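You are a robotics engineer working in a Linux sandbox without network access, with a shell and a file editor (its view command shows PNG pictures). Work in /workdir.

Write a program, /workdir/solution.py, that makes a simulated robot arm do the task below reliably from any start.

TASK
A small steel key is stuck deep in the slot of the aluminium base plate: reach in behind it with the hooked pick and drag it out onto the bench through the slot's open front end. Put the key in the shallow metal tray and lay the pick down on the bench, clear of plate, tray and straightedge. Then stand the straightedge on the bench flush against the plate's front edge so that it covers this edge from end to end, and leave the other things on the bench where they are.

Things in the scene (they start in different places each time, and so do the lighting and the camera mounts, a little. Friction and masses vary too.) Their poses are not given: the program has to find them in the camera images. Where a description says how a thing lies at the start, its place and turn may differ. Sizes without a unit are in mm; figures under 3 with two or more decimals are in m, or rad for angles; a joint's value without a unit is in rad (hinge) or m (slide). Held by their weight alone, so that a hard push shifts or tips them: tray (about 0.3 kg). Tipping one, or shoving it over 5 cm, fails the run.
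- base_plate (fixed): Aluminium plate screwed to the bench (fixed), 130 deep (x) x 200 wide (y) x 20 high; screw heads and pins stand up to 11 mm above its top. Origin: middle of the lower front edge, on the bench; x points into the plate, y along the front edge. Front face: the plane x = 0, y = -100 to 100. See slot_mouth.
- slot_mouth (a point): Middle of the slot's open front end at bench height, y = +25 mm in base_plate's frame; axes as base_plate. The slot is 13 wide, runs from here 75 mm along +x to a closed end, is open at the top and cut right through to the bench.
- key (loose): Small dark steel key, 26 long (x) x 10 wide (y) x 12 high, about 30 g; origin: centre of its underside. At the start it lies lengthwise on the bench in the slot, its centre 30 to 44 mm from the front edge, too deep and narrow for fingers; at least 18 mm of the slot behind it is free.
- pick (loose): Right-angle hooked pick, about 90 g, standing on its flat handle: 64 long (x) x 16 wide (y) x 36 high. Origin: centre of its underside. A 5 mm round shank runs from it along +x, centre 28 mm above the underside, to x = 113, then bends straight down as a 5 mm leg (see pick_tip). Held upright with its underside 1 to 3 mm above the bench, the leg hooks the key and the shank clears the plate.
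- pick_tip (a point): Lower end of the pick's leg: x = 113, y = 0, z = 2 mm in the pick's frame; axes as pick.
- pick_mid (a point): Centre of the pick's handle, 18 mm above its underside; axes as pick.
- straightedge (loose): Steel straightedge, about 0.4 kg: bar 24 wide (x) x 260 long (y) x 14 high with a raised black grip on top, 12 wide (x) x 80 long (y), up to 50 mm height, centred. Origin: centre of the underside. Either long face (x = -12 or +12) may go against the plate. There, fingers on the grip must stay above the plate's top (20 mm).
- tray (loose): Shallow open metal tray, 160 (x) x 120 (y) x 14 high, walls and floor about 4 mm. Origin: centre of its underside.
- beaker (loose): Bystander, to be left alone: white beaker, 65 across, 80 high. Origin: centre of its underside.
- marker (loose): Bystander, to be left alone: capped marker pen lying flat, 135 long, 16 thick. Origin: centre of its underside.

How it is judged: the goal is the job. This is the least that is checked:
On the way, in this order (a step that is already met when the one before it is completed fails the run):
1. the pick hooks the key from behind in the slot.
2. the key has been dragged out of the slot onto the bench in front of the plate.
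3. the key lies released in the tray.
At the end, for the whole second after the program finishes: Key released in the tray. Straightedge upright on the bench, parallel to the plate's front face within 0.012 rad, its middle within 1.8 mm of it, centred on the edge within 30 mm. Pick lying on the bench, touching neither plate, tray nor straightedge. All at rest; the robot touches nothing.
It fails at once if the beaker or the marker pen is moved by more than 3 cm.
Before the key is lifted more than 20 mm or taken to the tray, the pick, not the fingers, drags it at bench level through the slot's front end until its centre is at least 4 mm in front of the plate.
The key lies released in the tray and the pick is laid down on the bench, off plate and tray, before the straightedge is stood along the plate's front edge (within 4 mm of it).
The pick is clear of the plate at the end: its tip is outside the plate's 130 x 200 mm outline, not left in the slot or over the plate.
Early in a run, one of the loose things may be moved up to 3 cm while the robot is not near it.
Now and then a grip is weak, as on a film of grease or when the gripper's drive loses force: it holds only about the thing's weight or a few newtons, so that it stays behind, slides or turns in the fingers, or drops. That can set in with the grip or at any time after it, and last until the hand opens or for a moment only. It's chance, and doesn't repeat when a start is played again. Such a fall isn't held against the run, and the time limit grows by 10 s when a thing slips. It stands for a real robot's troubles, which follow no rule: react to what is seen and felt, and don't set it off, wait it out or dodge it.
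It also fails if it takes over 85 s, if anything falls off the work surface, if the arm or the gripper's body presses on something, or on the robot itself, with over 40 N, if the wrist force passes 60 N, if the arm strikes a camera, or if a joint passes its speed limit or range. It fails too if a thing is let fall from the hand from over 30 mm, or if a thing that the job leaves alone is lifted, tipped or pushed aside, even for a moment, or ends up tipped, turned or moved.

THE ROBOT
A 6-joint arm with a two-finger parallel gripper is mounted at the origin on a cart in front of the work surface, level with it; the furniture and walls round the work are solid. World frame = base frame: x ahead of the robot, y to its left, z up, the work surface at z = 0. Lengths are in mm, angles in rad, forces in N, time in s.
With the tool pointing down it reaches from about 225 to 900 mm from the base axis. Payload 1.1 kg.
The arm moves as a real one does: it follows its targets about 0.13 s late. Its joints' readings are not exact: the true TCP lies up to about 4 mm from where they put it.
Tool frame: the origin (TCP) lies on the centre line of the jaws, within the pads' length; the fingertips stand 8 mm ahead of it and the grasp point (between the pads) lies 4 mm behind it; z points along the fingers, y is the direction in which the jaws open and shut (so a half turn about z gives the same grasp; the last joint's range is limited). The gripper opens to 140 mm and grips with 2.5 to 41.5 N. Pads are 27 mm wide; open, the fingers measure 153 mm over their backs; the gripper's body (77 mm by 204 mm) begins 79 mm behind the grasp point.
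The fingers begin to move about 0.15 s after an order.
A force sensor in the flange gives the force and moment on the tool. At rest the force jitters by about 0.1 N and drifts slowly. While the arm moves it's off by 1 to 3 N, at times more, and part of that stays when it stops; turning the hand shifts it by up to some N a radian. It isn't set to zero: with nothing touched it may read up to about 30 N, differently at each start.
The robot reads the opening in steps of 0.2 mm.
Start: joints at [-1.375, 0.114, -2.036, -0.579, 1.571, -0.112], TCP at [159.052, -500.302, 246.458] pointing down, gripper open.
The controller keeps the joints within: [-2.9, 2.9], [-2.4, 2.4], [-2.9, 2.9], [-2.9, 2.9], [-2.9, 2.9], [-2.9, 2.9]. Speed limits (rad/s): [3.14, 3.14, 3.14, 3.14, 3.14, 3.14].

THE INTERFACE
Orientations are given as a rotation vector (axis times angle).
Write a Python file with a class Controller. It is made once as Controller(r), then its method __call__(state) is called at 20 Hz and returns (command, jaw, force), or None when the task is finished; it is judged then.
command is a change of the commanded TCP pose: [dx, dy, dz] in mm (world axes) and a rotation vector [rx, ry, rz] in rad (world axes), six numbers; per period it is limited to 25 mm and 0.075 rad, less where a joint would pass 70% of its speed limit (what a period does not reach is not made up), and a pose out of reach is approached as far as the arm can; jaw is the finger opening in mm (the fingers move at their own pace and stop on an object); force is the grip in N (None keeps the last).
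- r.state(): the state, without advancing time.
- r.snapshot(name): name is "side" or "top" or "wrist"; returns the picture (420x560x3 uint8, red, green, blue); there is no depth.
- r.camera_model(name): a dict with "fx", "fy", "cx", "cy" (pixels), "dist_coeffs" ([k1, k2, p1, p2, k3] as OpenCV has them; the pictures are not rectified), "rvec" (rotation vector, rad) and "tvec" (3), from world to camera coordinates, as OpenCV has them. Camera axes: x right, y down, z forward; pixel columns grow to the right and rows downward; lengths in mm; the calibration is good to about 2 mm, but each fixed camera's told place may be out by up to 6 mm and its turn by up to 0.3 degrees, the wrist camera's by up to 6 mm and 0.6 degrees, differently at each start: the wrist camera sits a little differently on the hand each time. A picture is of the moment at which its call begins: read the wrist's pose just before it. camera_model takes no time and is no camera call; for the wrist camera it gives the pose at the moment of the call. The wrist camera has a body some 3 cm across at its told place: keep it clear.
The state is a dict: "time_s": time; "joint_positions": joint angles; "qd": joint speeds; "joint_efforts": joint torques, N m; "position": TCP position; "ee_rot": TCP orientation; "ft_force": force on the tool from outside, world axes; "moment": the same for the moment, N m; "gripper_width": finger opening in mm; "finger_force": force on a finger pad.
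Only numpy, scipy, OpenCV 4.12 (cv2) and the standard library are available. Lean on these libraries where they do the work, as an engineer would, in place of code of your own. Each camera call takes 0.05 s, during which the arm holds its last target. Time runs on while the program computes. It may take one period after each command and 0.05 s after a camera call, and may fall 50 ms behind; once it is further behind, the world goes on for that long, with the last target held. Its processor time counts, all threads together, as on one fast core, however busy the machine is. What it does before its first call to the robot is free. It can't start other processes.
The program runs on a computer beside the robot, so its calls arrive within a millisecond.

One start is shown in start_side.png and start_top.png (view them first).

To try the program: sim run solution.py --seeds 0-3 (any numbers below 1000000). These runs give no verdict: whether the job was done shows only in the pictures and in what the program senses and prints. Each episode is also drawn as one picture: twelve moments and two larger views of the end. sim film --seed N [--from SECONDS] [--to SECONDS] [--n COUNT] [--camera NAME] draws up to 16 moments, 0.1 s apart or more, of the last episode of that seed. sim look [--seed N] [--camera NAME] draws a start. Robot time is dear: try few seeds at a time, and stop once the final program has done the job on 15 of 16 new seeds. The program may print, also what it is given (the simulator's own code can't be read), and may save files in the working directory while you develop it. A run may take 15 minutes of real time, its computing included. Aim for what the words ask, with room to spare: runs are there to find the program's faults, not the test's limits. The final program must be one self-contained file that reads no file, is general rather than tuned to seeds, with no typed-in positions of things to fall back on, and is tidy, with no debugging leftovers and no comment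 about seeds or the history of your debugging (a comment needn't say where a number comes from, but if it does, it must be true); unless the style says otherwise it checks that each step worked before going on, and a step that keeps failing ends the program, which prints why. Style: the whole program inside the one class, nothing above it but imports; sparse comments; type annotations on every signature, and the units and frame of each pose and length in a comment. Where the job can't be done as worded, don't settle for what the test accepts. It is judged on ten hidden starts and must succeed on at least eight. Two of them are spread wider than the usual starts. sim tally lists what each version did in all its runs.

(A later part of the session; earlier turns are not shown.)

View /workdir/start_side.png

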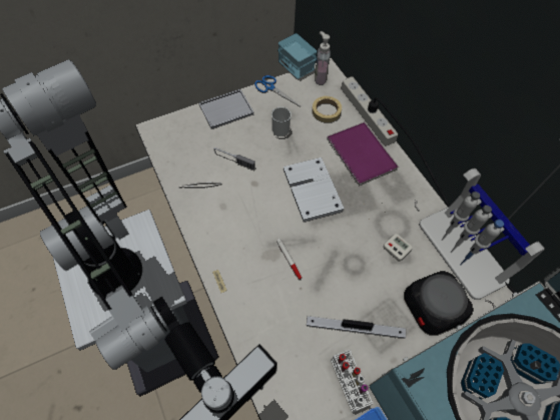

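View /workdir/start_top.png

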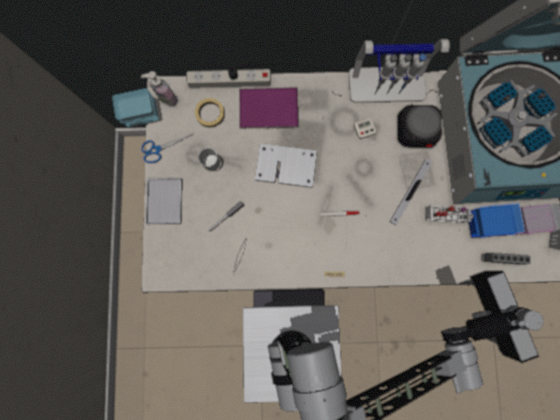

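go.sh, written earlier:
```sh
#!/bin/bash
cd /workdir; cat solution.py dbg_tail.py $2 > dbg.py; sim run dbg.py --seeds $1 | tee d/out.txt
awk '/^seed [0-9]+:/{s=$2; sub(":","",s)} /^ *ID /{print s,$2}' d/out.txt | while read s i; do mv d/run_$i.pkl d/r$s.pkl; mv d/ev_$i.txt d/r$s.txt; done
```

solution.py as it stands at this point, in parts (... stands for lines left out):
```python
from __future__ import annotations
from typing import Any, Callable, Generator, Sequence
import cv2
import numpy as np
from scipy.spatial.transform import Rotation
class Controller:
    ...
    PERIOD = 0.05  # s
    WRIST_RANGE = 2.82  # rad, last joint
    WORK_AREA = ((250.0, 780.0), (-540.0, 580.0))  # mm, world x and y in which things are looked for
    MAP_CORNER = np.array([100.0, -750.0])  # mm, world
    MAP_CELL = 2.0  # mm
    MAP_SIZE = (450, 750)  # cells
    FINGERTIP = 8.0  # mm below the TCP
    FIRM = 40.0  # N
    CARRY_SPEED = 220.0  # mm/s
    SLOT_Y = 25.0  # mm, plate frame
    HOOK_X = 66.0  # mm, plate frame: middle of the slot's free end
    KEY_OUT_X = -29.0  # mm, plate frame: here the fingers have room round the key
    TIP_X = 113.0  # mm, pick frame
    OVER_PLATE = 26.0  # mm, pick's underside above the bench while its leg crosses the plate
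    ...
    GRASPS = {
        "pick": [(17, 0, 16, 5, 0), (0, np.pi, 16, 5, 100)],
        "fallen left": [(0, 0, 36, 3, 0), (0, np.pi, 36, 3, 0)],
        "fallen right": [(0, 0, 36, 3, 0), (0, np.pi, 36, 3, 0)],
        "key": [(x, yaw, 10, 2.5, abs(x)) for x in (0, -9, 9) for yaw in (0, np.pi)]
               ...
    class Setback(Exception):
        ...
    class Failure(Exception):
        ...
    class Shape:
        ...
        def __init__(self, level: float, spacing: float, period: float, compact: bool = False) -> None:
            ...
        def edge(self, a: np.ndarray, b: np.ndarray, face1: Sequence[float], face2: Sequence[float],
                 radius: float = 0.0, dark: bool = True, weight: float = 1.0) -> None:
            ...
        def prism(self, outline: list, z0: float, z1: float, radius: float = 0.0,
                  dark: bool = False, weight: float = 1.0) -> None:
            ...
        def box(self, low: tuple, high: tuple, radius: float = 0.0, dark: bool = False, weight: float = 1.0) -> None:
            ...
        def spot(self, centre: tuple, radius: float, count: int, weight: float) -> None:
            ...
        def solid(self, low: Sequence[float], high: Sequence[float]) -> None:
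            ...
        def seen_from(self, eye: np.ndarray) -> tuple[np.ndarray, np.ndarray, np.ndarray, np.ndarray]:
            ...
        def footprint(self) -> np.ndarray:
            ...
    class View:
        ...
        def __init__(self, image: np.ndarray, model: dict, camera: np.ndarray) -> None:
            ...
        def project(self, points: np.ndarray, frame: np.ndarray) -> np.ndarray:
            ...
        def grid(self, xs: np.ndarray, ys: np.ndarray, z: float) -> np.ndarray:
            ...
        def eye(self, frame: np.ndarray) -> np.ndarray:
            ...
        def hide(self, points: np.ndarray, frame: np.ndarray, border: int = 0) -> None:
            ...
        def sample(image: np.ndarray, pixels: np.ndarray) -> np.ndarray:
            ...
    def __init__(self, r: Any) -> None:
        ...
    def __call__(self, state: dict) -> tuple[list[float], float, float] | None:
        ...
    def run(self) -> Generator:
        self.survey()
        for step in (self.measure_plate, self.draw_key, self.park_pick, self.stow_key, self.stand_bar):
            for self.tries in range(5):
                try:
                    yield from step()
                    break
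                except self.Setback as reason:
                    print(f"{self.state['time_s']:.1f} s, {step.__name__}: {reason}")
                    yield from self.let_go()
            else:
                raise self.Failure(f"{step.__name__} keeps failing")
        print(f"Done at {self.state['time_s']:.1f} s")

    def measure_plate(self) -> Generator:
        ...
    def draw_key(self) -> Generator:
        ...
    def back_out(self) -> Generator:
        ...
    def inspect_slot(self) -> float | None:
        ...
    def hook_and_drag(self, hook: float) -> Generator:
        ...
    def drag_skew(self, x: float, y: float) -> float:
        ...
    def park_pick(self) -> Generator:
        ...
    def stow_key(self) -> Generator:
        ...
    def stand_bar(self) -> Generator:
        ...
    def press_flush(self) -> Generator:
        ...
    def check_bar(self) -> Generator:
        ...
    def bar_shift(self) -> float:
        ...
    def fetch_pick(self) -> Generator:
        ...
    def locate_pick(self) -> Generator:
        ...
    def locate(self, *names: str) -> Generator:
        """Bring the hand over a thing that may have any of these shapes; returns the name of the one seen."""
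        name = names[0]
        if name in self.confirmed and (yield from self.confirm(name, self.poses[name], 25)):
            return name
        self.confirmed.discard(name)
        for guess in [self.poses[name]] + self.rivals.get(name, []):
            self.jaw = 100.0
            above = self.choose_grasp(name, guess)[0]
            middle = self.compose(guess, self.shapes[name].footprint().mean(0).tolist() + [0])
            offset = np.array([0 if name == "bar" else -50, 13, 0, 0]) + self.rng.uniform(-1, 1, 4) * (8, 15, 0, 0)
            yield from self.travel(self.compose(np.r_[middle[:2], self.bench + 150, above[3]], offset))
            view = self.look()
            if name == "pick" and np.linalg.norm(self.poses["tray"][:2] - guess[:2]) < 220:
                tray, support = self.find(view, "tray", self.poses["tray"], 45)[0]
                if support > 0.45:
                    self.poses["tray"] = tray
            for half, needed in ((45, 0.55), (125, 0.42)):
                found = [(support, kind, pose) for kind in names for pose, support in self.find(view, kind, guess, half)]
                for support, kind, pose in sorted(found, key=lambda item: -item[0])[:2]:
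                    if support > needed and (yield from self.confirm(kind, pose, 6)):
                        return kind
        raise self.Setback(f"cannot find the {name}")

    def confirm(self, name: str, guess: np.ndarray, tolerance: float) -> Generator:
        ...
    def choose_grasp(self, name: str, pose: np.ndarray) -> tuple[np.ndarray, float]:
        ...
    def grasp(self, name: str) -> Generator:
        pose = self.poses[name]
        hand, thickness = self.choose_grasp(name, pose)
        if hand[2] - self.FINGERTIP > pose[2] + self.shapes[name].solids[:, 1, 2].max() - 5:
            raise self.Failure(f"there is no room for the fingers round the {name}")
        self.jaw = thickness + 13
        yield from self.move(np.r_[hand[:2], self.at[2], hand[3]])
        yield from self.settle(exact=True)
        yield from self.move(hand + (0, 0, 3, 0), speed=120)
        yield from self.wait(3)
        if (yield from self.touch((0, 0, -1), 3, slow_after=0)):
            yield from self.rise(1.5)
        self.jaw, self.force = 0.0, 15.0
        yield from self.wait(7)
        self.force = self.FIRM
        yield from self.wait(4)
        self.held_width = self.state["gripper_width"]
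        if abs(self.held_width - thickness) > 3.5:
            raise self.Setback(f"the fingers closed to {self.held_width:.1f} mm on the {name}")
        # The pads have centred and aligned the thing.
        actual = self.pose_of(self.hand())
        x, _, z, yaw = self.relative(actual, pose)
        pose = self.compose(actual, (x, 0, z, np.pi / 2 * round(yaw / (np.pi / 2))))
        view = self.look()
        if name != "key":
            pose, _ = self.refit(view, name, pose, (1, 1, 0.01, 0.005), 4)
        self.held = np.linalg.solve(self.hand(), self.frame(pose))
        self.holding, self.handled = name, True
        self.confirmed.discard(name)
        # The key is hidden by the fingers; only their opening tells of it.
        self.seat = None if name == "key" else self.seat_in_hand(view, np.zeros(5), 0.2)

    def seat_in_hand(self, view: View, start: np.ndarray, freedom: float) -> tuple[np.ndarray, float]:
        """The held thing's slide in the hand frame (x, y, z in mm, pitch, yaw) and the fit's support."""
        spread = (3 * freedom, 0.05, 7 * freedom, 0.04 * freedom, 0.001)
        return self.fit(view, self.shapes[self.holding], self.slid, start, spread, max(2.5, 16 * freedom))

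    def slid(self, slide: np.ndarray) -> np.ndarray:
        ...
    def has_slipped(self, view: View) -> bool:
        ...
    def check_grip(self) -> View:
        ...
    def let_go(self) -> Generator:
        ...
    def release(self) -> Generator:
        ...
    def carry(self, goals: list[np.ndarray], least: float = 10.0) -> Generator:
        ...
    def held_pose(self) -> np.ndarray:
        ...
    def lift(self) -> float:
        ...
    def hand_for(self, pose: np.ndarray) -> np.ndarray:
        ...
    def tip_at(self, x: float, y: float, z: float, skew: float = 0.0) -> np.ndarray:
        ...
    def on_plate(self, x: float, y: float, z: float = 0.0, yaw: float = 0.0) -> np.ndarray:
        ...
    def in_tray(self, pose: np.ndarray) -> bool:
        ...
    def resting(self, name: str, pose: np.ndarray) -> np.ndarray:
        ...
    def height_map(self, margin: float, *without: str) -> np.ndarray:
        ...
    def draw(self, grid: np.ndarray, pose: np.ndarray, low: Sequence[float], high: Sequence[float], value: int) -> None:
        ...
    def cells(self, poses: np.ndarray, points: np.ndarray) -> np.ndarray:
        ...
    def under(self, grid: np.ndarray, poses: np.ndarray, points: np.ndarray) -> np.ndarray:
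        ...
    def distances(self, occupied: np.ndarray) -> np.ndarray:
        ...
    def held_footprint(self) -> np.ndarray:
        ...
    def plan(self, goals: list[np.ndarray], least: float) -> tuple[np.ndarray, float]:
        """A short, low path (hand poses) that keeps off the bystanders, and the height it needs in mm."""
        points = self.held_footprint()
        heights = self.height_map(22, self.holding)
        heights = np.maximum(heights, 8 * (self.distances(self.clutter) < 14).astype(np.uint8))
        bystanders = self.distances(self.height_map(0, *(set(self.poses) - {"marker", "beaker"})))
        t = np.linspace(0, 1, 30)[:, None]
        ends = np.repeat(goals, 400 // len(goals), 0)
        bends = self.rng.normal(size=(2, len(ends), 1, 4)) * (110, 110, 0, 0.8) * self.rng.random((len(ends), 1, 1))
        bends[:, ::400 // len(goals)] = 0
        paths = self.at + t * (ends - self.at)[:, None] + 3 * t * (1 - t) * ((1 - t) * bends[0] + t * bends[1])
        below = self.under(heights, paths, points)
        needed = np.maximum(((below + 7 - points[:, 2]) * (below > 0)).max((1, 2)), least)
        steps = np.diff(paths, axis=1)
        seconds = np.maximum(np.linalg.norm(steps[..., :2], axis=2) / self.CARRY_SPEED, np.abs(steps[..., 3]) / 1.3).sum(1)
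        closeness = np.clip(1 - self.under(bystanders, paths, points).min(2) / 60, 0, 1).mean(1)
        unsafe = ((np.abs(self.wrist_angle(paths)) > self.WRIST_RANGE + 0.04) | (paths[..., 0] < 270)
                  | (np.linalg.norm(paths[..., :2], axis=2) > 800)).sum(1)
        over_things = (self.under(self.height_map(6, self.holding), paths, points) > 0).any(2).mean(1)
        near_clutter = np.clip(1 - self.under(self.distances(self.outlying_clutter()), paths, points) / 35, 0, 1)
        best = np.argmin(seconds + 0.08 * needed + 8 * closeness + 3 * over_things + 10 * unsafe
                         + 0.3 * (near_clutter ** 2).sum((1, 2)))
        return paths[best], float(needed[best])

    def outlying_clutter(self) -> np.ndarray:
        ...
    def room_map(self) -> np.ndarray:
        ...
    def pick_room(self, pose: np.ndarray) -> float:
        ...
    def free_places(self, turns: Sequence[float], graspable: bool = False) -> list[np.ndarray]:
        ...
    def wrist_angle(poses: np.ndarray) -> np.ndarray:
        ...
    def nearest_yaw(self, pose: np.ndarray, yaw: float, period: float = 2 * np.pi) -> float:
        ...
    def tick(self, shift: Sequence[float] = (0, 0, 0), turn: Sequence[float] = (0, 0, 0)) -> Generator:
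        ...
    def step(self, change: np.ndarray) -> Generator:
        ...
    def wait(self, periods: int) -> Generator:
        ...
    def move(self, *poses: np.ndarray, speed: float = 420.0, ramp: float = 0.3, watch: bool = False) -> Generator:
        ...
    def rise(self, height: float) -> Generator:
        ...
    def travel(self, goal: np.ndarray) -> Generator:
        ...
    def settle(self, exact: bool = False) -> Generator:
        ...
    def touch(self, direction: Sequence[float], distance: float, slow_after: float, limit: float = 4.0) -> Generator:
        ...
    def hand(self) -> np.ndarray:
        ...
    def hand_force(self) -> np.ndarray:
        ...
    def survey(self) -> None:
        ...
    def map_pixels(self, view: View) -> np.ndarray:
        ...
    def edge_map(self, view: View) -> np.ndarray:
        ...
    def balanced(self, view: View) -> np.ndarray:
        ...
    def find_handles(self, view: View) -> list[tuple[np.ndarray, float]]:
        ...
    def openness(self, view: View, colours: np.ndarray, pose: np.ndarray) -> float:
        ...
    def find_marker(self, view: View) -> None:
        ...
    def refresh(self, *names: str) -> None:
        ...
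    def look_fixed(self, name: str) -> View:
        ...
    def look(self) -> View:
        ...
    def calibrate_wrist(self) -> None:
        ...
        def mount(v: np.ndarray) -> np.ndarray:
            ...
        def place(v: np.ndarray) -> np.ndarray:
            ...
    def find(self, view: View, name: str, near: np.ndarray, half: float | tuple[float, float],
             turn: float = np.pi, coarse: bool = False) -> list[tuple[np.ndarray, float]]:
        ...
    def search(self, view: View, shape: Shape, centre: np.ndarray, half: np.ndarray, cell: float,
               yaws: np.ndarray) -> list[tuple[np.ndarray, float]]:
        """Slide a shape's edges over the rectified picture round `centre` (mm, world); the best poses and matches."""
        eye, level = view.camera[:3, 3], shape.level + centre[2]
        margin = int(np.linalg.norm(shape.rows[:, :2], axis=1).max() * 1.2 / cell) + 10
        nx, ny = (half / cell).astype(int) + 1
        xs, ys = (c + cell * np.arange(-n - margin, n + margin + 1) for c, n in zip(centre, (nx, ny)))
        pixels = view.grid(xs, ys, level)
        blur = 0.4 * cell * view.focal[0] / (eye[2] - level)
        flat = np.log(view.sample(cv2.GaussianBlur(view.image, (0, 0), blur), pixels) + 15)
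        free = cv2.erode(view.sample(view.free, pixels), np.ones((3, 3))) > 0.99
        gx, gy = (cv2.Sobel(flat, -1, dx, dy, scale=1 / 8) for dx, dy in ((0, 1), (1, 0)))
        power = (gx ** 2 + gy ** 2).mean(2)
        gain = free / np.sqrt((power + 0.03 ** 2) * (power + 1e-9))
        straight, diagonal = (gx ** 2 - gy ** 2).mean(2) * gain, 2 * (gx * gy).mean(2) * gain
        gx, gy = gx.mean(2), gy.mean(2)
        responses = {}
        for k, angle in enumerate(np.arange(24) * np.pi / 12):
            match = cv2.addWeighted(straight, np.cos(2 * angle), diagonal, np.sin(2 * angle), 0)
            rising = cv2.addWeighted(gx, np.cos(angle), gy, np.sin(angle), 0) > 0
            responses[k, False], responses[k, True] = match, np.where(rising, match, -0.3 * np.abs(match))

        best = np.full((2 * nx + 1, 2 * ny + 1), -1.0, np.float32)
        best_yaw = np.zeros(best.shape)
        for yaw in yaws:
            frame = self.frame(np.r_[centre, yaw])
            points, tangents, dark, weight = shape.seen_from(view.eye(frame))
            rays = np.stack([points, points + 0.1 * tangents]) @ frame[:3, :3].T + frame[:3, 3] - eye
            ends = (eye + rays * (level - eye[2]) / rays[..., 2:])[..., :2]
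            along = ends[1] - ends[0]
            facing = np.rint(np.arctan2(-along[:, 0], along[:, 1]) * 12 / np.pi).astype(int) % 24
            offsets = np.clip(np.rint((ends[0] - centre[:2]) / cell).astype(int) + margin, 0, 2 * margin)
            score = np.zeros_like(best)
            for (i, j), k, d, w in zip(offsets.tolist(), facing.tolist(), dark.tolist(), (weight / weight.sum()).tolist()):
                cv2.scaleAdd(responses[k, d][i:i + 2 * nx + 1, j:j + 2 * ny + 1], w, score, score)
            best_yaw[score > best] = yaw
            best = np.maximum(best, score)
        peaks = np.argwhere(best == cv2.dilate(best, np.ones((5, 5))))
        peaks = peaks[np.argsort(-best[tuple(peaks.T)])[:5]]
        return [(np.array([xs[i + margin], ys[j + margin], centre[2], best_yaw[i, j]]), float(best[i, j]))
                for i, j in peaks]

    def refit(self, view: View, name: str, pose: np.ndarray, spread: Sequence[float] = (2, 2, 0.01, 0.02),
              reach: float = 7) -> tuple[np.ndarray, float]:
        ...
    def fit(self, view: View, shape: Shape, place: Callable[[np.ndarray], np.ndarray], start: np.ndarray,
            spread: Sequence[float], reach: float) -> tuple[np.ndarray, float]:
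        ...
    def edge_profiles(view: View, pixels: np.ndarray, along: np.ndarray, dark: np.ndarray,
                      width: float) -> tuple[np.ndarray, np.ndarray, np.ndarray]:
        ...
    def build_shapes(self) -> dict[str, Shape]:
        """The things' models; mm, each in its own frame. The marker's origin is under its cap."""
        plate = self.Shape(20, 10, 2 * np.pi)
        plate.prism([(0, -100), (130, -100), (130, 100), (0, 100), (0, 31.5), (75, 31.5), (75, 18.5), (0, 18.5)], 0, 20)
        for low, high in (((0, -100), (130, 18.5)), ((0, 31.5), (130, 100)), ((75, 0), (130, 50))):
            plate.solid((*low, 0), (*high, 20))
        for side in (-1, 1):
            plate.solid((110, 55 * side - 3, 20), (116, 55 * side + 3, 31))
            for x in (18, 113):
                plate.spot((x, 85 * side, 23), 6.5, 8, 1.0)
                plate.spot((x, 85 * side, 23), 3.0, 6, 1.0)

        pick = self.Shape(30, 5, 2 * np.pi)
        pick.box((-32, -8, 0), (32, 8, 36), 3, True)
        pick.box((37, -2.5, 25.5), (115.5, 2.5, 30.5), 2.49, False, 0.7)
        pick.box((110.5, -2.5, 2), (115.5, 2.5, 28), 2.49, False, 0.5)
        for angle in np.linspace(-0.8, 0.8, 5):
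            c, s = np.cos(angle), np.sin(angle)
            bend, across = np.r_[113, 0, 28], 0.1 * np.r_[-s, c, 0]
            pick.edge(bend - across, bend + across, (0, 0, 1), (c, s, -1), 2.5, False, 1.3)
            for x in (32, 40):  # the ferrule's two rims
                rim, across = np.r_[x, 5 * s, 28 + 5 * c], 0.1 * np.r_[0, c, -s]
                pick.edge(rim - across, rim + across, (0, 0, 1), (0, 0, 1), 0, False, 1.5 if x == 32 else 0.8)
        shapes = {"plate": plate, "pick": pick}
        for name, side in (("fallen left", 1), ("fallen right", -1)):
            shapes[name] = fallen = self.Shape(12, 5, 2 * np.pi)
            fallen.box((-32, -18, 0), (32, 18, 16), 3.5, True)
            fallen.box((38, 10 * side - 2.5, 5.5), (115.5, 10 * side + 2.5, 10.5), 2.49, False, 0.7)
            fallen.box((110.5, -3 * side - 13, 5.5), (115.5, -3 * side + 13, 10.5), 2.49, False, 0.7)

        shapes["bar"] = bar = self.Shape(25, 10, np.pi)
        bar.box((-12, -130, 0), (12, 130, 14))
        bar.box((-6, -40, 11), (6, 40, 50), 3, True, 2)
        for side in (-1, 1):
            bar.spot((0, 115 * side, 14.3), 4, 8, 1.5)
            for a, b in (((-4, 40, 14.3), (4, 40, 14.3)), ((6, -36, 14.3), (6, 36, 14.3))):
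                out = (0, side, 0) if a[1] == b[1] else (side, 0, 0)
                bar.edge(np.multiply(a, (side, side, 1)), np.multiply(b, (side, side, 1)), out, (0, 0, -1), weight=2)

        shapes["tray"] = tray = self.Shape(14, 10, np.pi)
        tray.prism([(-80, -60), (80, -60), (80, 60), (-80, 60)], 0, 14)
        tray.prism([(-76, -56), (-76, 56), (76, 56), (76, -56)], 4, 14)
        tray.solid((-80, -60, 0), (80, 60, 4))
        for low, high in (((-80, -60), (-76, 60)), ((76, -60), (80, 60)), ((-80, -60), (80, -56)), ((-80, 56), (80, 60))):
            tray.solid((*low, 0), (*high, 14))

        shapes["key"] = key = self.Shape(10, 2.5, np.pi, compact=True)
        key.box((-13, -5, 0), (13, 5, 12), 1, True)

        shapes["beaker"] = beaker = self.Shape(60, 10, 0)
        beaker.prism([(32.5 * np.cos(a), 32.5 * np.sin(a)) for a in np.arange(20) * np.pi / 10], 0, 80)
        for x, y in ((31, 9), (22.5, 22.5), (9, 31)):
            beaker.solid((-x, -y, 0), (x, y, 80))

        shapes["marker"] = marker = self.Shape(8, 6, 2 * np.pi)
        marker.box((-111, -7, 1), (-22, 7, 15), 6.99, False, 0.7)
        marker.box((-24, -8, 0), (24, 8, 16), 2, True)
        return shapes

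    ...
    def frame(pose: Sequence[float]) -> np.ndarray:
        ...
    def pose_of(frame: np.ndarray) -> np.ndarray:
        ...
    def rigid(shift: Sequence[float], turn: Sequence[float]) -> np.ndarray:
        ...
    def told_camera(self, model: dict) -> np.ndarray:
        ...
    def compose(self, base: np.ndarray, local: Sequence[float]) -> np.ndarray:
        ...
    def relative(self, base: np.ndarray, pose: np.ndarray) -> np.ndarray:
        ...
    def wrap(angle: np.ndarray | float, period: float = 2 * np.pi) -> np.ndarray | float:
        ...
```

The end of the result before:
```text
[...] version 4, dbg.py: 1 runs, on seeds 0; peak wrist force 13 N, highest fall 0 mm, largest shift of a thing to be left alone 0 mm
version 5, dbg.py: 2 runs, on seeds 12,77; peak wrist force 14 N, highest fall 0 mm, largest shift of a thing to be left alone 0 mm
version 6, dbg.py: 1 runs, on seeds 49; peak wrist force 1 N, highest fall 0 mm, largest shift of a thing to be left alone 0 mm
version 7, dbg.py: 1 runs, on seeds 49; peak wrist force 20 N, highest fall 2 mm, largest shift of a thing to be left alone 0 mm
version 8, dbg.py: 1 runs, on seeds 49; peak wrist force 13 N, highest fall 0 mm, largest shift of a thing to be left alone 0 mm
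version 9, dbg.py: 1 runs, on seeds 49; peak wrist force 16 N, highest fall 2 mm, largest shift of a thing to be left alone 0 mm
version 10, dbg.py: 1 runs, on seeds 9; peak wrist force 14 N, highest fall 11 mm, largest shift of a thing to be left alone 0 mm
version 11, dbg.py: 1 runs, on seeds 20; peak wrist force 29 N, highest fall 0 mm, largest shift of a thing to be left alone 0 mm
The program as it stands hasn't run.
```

```bash
cd /workdir && python3 - <<'E'
s=open('solution.py').read()
old='''        self.jaw, self.force = 0.0, 15.0
        yield from self.wait(7)
        self.force = self.FIRM
        yield from self.wait(4)
        self.held_width = self.state["gripper_width"]
        if abs(self.held_width - thickness) > 3.5:
            raise self.Setback(f"the fingers closed to {self.held_width:.1f} mm on the {name}")
'''
new='''        yield from self.squeeze(name, thickness)
'''
assert old in s
s=s.replace(old,new)
old='''    def seat_in_hand('''
new='''    def squeeze(self, name: str, thickness: float) -> Generator:
        """Close on a thing `thickness` mm thick; a grip that feels weak is opened and taken again."""
        for _ in range(3):
            self.jaw, self.force = 0.0, 15.0
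            yield from self.wait(7)
            self.force = self.FIRM
            yield from self.wait(4)
            self.held_width = self.state["gripper_width"]
            if abs(self.held_width - thickness) > 3.5:
                raise self.Setback(f"the fingers closed to {self.held_width:.1f} mm on the {name}")
            if self.state["finger_force"] > 10:
                return
            print(f"{self.state['time_s']:.1f} s: only {self.state['finger_force']:.1f} N on the {name}")
            self.jaw = thickness + 13
            yield from self.wait(8)
        raise self.Setback(f"the grip on the {name} stays weak")

    def seat_in_hand('''
s=s.replace(old,new,1)
open('solution.py','w').write(s)
E
python3 - <<'E'
import pickle,numpy as np
for sd in (9,49,20):
    sh,log,ev=pickle.load(open(f'/workdir/d/r{sd}.pkl','rb'))
    prev=None
    for i,(st,at,h,j) in enumerate(log):
        if h and not prev:
            print(sd,h,round(st['time_s'],2),[round(float(l[0]['finger_force']),1) for l in log[i-10:i+8]])
        prev=h
E
awk 'length>120{print FILENAME": "FNR": "length}' solution.py; python3 -m pyflakes solution.py 2>&1 | head
```

```text
9 pick 9.72 [0.0, 0.0, 0.0, 10.7, 15.0, 15.0, 40.0, 22.5, 4.0, 2.3, 2.1, 2.1, 2.1, 2.1, 2.1, 2.1, 2.1, 2.1]
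9 pick 16.27 [0.0, 0.0, 0.0, 12.3, 15.0, 15.0, 40.0, 40.0, 40.0, 40.0, 40.0, 40.0, 40.0, 40.0, 40.0, 40.0, 40.0, 40.0]
9 key 35.92 [0.0, 0.0, 0.0, 11.0, 15.0, 15.0, 40.0, 40.0, 40.0, 40.0, 40.0, 40.0, 40.0, 40.0, 40.0, 40.0, 40.0, 40.0]
9 key 43.01 [0.0, 0.0, 0.0, 10.7, 15.0, 15.0, 40.0, 9.5, 1.7, 0.9, 0.8, 0.8, 0.8, 0.8, 0.8, 0.0, 0.0, 0.0]
9 key 48.02 [0.0, 0.0, 0.0, 11.0, 15.0, 15.0, 40.0, 40.0, 40.0, 40.0, 40.0, 40.0, 40.0, 40.0, 40.0, 40.0, 40.0, 40.0]
9 bar 59.71 [0.0, 0.0, 0.0, 14.2, 15.0, 15.0, 40.0, 40.0, 40.0, 40.0, 40.0, 40.0, 40.0, 40.0, 40.0, 40.0, 40.0, 40.0]
9 bar 66.58 [0.0, 0.0, 0.0, 12.8, 15.0, 15.0, 40.0, 40.0, 40.0, 40.0, 40.0, 40.0, 40.0, 40.0, 40.0, 40.0, 40.0, 40.0]
49 pick 10.12 [0.0, 0.0, 0.0, 11.7, 15.0, 15.0, 40.0, 40.0, 40.0, 40.0, 40.0, 40.0, 40.0, 40.0, 40.0, 40.0, 40.0, 40.0]
49 pick 19.48 [0.0, 0.0, 0.0, 12.1, 15.0, 15.0, 40.0, 40.0, 40.0, 40.0, 40.0, 40.0, 40.0, 40.0, 40.0, 40.0, 40.0, 40.0]
49 pick 25.68 [0.0, 0.0, 0.0, 11.7, 15.0, 15.0, 40.0, 40.0, 40.0, 40.0, 40.0, 40.0, 40.0, 40.0, 40.0, 40.0, 40.0, 40.0]
49 key 43.94 [0.0, 0.0, 0.0, 10.8, 15.0, 15.0, 40.0, 40.0, 40.0, 40.0, 40.0, 40.0, 40.0, 40.0, 40.0, 40.0, 40.0, 40.0]
49 bar 56.68 [0.0, 0.0, 0.0, 13.4, 15.0, 15.0, 40.0, 40.0, 40.0, 40.0, 40.0, 40.0, 40.0, 40.0, 40.0, 40.0, 40.0, 40.0]
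20 pick 10.49 [0.0, 0.0, 0.0, 11.4, 15.0, 15.0, 40.0, 40.0, 40.0, 40.0, 40.0, 40.0, 40.0, 40.0, 0.4, 0.2, 0.2, 0.2]
20 pick 15.67 [0.0, 0.0, 0.0, 11.2, 15.0, 15.0, 40.0, 40.0, 40.0, 40.0, 40.0, 40.0, 40.0, 40.0, 40.0, 40.0, 40.0, 40.0]
20 key 36.02 [0.0, 0.0, 0.0, 10.6, 15.0, 15.0, 40.0, 40.0, 40.0, 40.0, 40.0, 40.0, 40.0, 40.0, 0.0, 0.0, 0.0, 0.0]
20 key 41.75 [0.0, 0.0, 0.0, 10.7, 15.0, 15.0, 40.0, 40.0, 40.0, 40.0, 40.0, 40.0, 40.0, 40.0, 40.0, 40.0, 40.0, 40.0]
20 bar 54.17 [0.0, 0.0, 0.0, 12.0, 15.0, 15.0, 40.0, 40.0, 40.0, 40.0, 40.0, 40.0, 40.0, 40.0, 40.0, 40.0, 40.0, 40.0]
solution.py: 436: 121
solution.py: 668: 123
solution.py: 1030: 123
solution.py: 1145: 122
```

```bash
cd /workdir && python3 - <<'E'
s=open('solution.py').read()
def rep(a,b):
    global s
    assert a in s,a
    s=s.replace(a,b)
rep('''                found = [(support, kind, pose) for kind in names for pose, support in self.find(view, kind, guess, half)]
''','''                found = [(support, kind, pose) for kind in names
                         for pose, support in self.find(view, kind, guess, half)]
''')
rep('''        steps = np.diff(paths, axis=1)
        seconds = np.maximum(np.linalg.norm(steps[..., :2], axis=2) / self.CARRY_SPEED, np.abs(steps[..., 3]) / 1.3).sum(1)
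''','''        steps = np.abs(np.diff(paths, axis=1))
        seconds = np.maximum(np.linalg.norm(steps[..., :2], axis=2) / self.CARRY_SPEED, steps[..., 3] / 1.3).sum(1)
''')
rep('''            for (i, j), k, d, w in zip(offsets.tolist(), facing.tolist(), dark.tolist(), (weight / weight.sum()).tolist()):
''','''            weight = weight / weight.sum()
            for (i, j), k, d, w in zip(offsets.tolist(), facing.tolist(), dark.tolist(), weight.tolist()):
''')
rep('''        for low, high in (((-80, -60), (-76, 60)), ((76, -60), (80, 60)), ((-80, -60), (80, -56)), ((-80, 56), (80, 60))):
''','''        for low, high in (((-80, -60), (-76, 60)), ((76, -60), (80, 60)),
                          ((-80, -60), (80, -56)), ((-80, 56), (80, 60))):
''')
rep('''            for self.tries in range(5):
                try:
''','''            for tries in range(5):
                self.tries = tries
                try:
''')
open('solution.py','w').write(s)
E
./go.sh 88,93,6
```

```text
seed 88: ran (54.97 s, 3.22 s of it while the program computed)
  peaks (forces smoothed over 0.04 s; joint_speed as a share of its limit): {'wrist_N': 10.36, 'joint_speed': 0.57}
  printed:
    Straightedge: gap 0.74 mm, skew -0.0001 rad, off centre -2.3 mm
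    Done at 53.5 s
    ID 1786200
seed 93: stopped at 7.24 s: the force at the wrist passed 60 N (7.24 s, 2.21 s of it while the program computed)
  peaks (forces smoothed over 0.04 s; joint_speed as a share of its limit): {'wrist_N': 67.92, 'joint_speed': 0.38}
seed 6: ran (55.59 s, 3.09 s of it while the program computed)
  peaks (forces smoothed over 0.04 s; joint_speed as a share of its limit): {'wrist_N': 12.05, 'joint_speed': 0.44}
  printed:
    Straightedge: gap 0.81 mm, skew 0.0010 rad, off centre -0.1 mm
    Done at 54.1 s
    ID 1775425
seed 6 drawn, picture: /workdir/pics/film_18_6.png
seed 88 drawn, picture: /workdir/pics/film_18_88.png
seed 93 drawn, picture: /workdir/pics/film_18_93.png
3 run
```

View /workdir/pics/film_18_93.png

```bash
cd /workdir && ls -lt d | head; for f in $(ls -t d/ev_*.txt | head -1); do cat $f; done; sim film --seed 93 --from 5.5 --to 7.3 --n 9 --camera side
```

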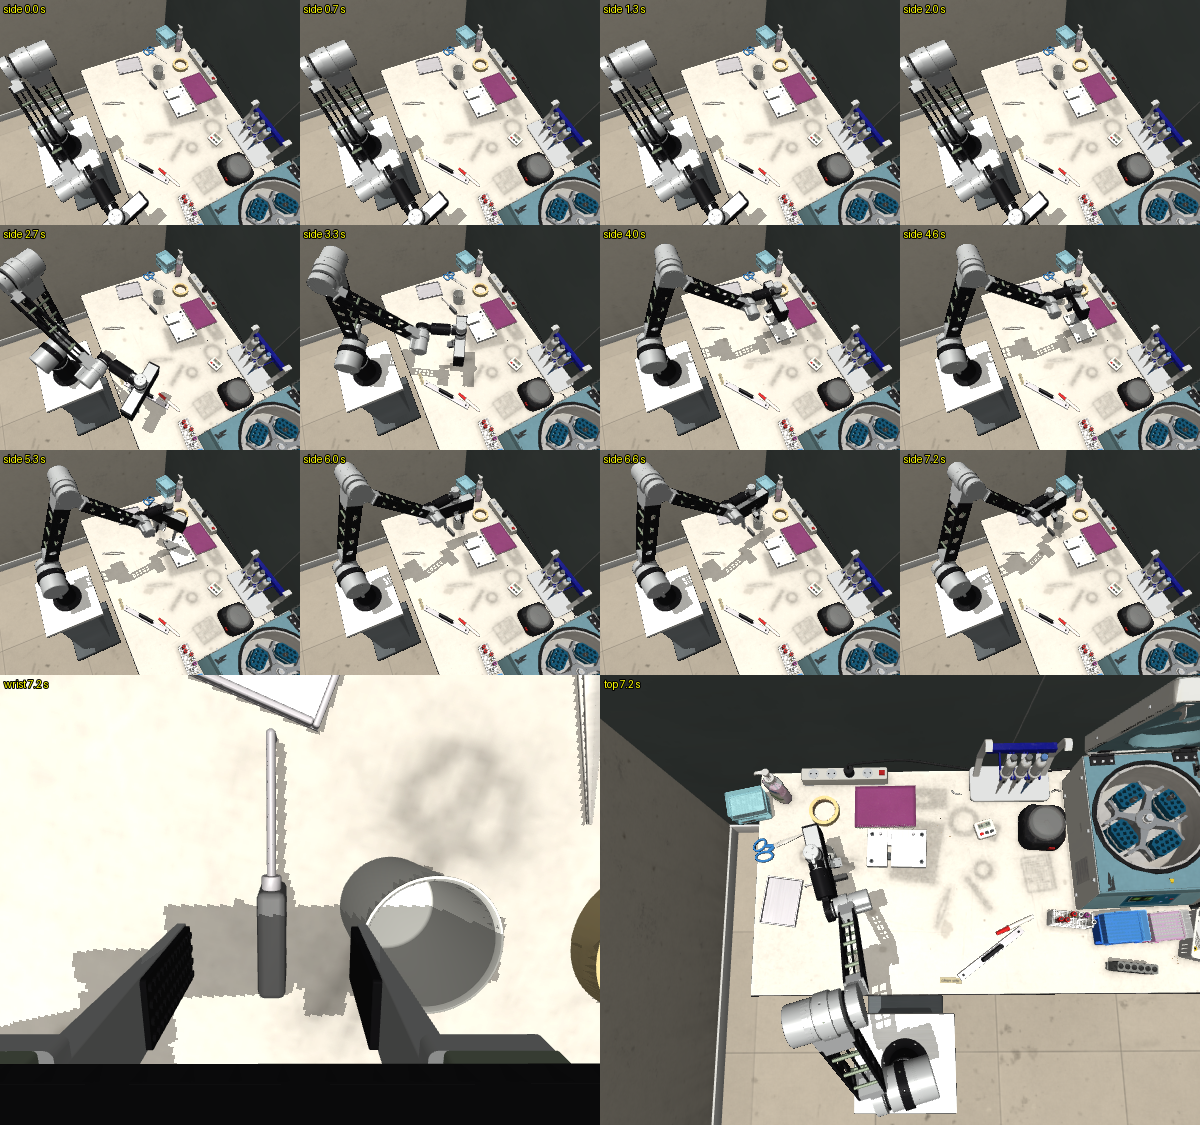

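```text
total 389024
-rw-r--r-- 1 agent agent      976 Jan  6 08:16 out.txt
-rw-r--r-- 1 agent agent     7480 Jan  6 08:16 r6.txt
-rw-r--r-- 1 agent agent 43917774 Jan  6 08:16 r6.pkl
-rw-r--r-- 1 agent agent     7505 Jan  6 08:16 r88.txt
-rw-r--r-- 1 agent agent 42026464 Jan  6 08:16 r88.pkl
-rw-r--r-- 1 agent agent     1836 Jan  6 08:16 ev_1827781.txt
-rw-r--r-- 1 agent agent     9373 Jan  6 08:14 r20.txt
-rw-r--r-- 1 agent agent 54386423 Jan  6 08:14 r20.pkl
-rw-r--r-- 1 agent agent    10620 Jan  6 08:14 r9.txt
  0.0 find 0 marker [415.998, -328.683, 0.0, 2.051] 0.482 / 0
  0.0 find 0 marker [457.861, -531.152, -0.0, 1.851] 0.246 / 0
  0.0 find 0 plate [634.899, 17.623, -0.0, -0.027] 0.441 / 0.312
  0.0 find 0 bar [345.389, -287.489, -0.0, 0.626] 0.358 / 0.188
  0.0 find 0 tray [519.701, 400.086, -0.0, -0.132] 0.394 / 0.219
  0.0 find 0 beaker [659.395, 244.018, -0.0, 0.0] 0.458 / 0.295
  0.0 find 1 beaker [660.227, 249.526, -0.0, 0.0] 0.497 / 0
  0.0 find 1 beaker [766.462, -219.773, -0.0, -0.0] 0.077 / 0
  0.0 find 1 beaker [603.418, -278.174, -0.0, 0.0] 0.05 / 0
  0.0 find 1 beaker [731.016, -296.833, -0.0, 0.0] 0.149 / 0
  0.0 find 1 beaker [701.636, -423.391, -0.0, 0.0] 0.012 / 0
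  0.0 find 1 beaker [296.33, -503.959, 0.0, -0.0] 0.045 / 0
  0.0 find 0 pick [598.939, 183.915, -0.0, 1.844] 0.487 / 0
  0.0 find 0 pick [778.852, -276.08, 0.0, 1.954] 0.119 / 0
  0.0 find 0 pick [473.073, -501.614, -0.0, -1.576] 0.132 / 0
  0.0 find 0 pick [312.605, -515.537, 0.0, 0.345] 0.116 / 0
  0.0 find 0 pick [271.315, -125.424, -0.0, -2.052] 0.096 / 0
  0.0 find 0 pick [250.813, -451.826, -0.0, 1.778] 0.107 / 0
  0.0 find 1 pick [597.882, 191.609, -0.0, 1.818] 0.508 / 0
  0.0 find 1 pick [771.19, -291.056, 0.0, 1.847] 0.163 / 0
  0.0 find 1 pick [469.523, -503.871, -0.0, -1.558] 0.155 / 0
  0.0 find 1 pick [308.612, -523.558, 0.0, 0.236] 0.072 / 0
  0.0 find 1 pick [268.295, -124.728, 0.0, -2.109] 0.085 / 0
  0.0 find 1 pick [232.845, -429.881, -0.0, 1.823] 0.024 / 0
  4.3 cal [-3.192, 2.546, 5.191, -0.0, 0.009, -0.006] 0.859
  4.3 cal [-3.193, 2.549, 5.192, -0.0, 0.009, -0.006] 0.858
  4.3 cal [-3.189, 2.553, 5.189, -0.0, 0.009, -0.006] 0.859
  4.3 cal [-3.194, 2.555, 5.19, -0.0, 0.01, -0.006] 0.858
  4.3 find 2 plate [630.072, 26.116, -0.001, -0.021] 0.637 / 0.229
  4.3 fit 2 plate [630.077, 26.113, -0.985, -0.022] 0.693picture: /workdir/pics/part_1_93.png
```

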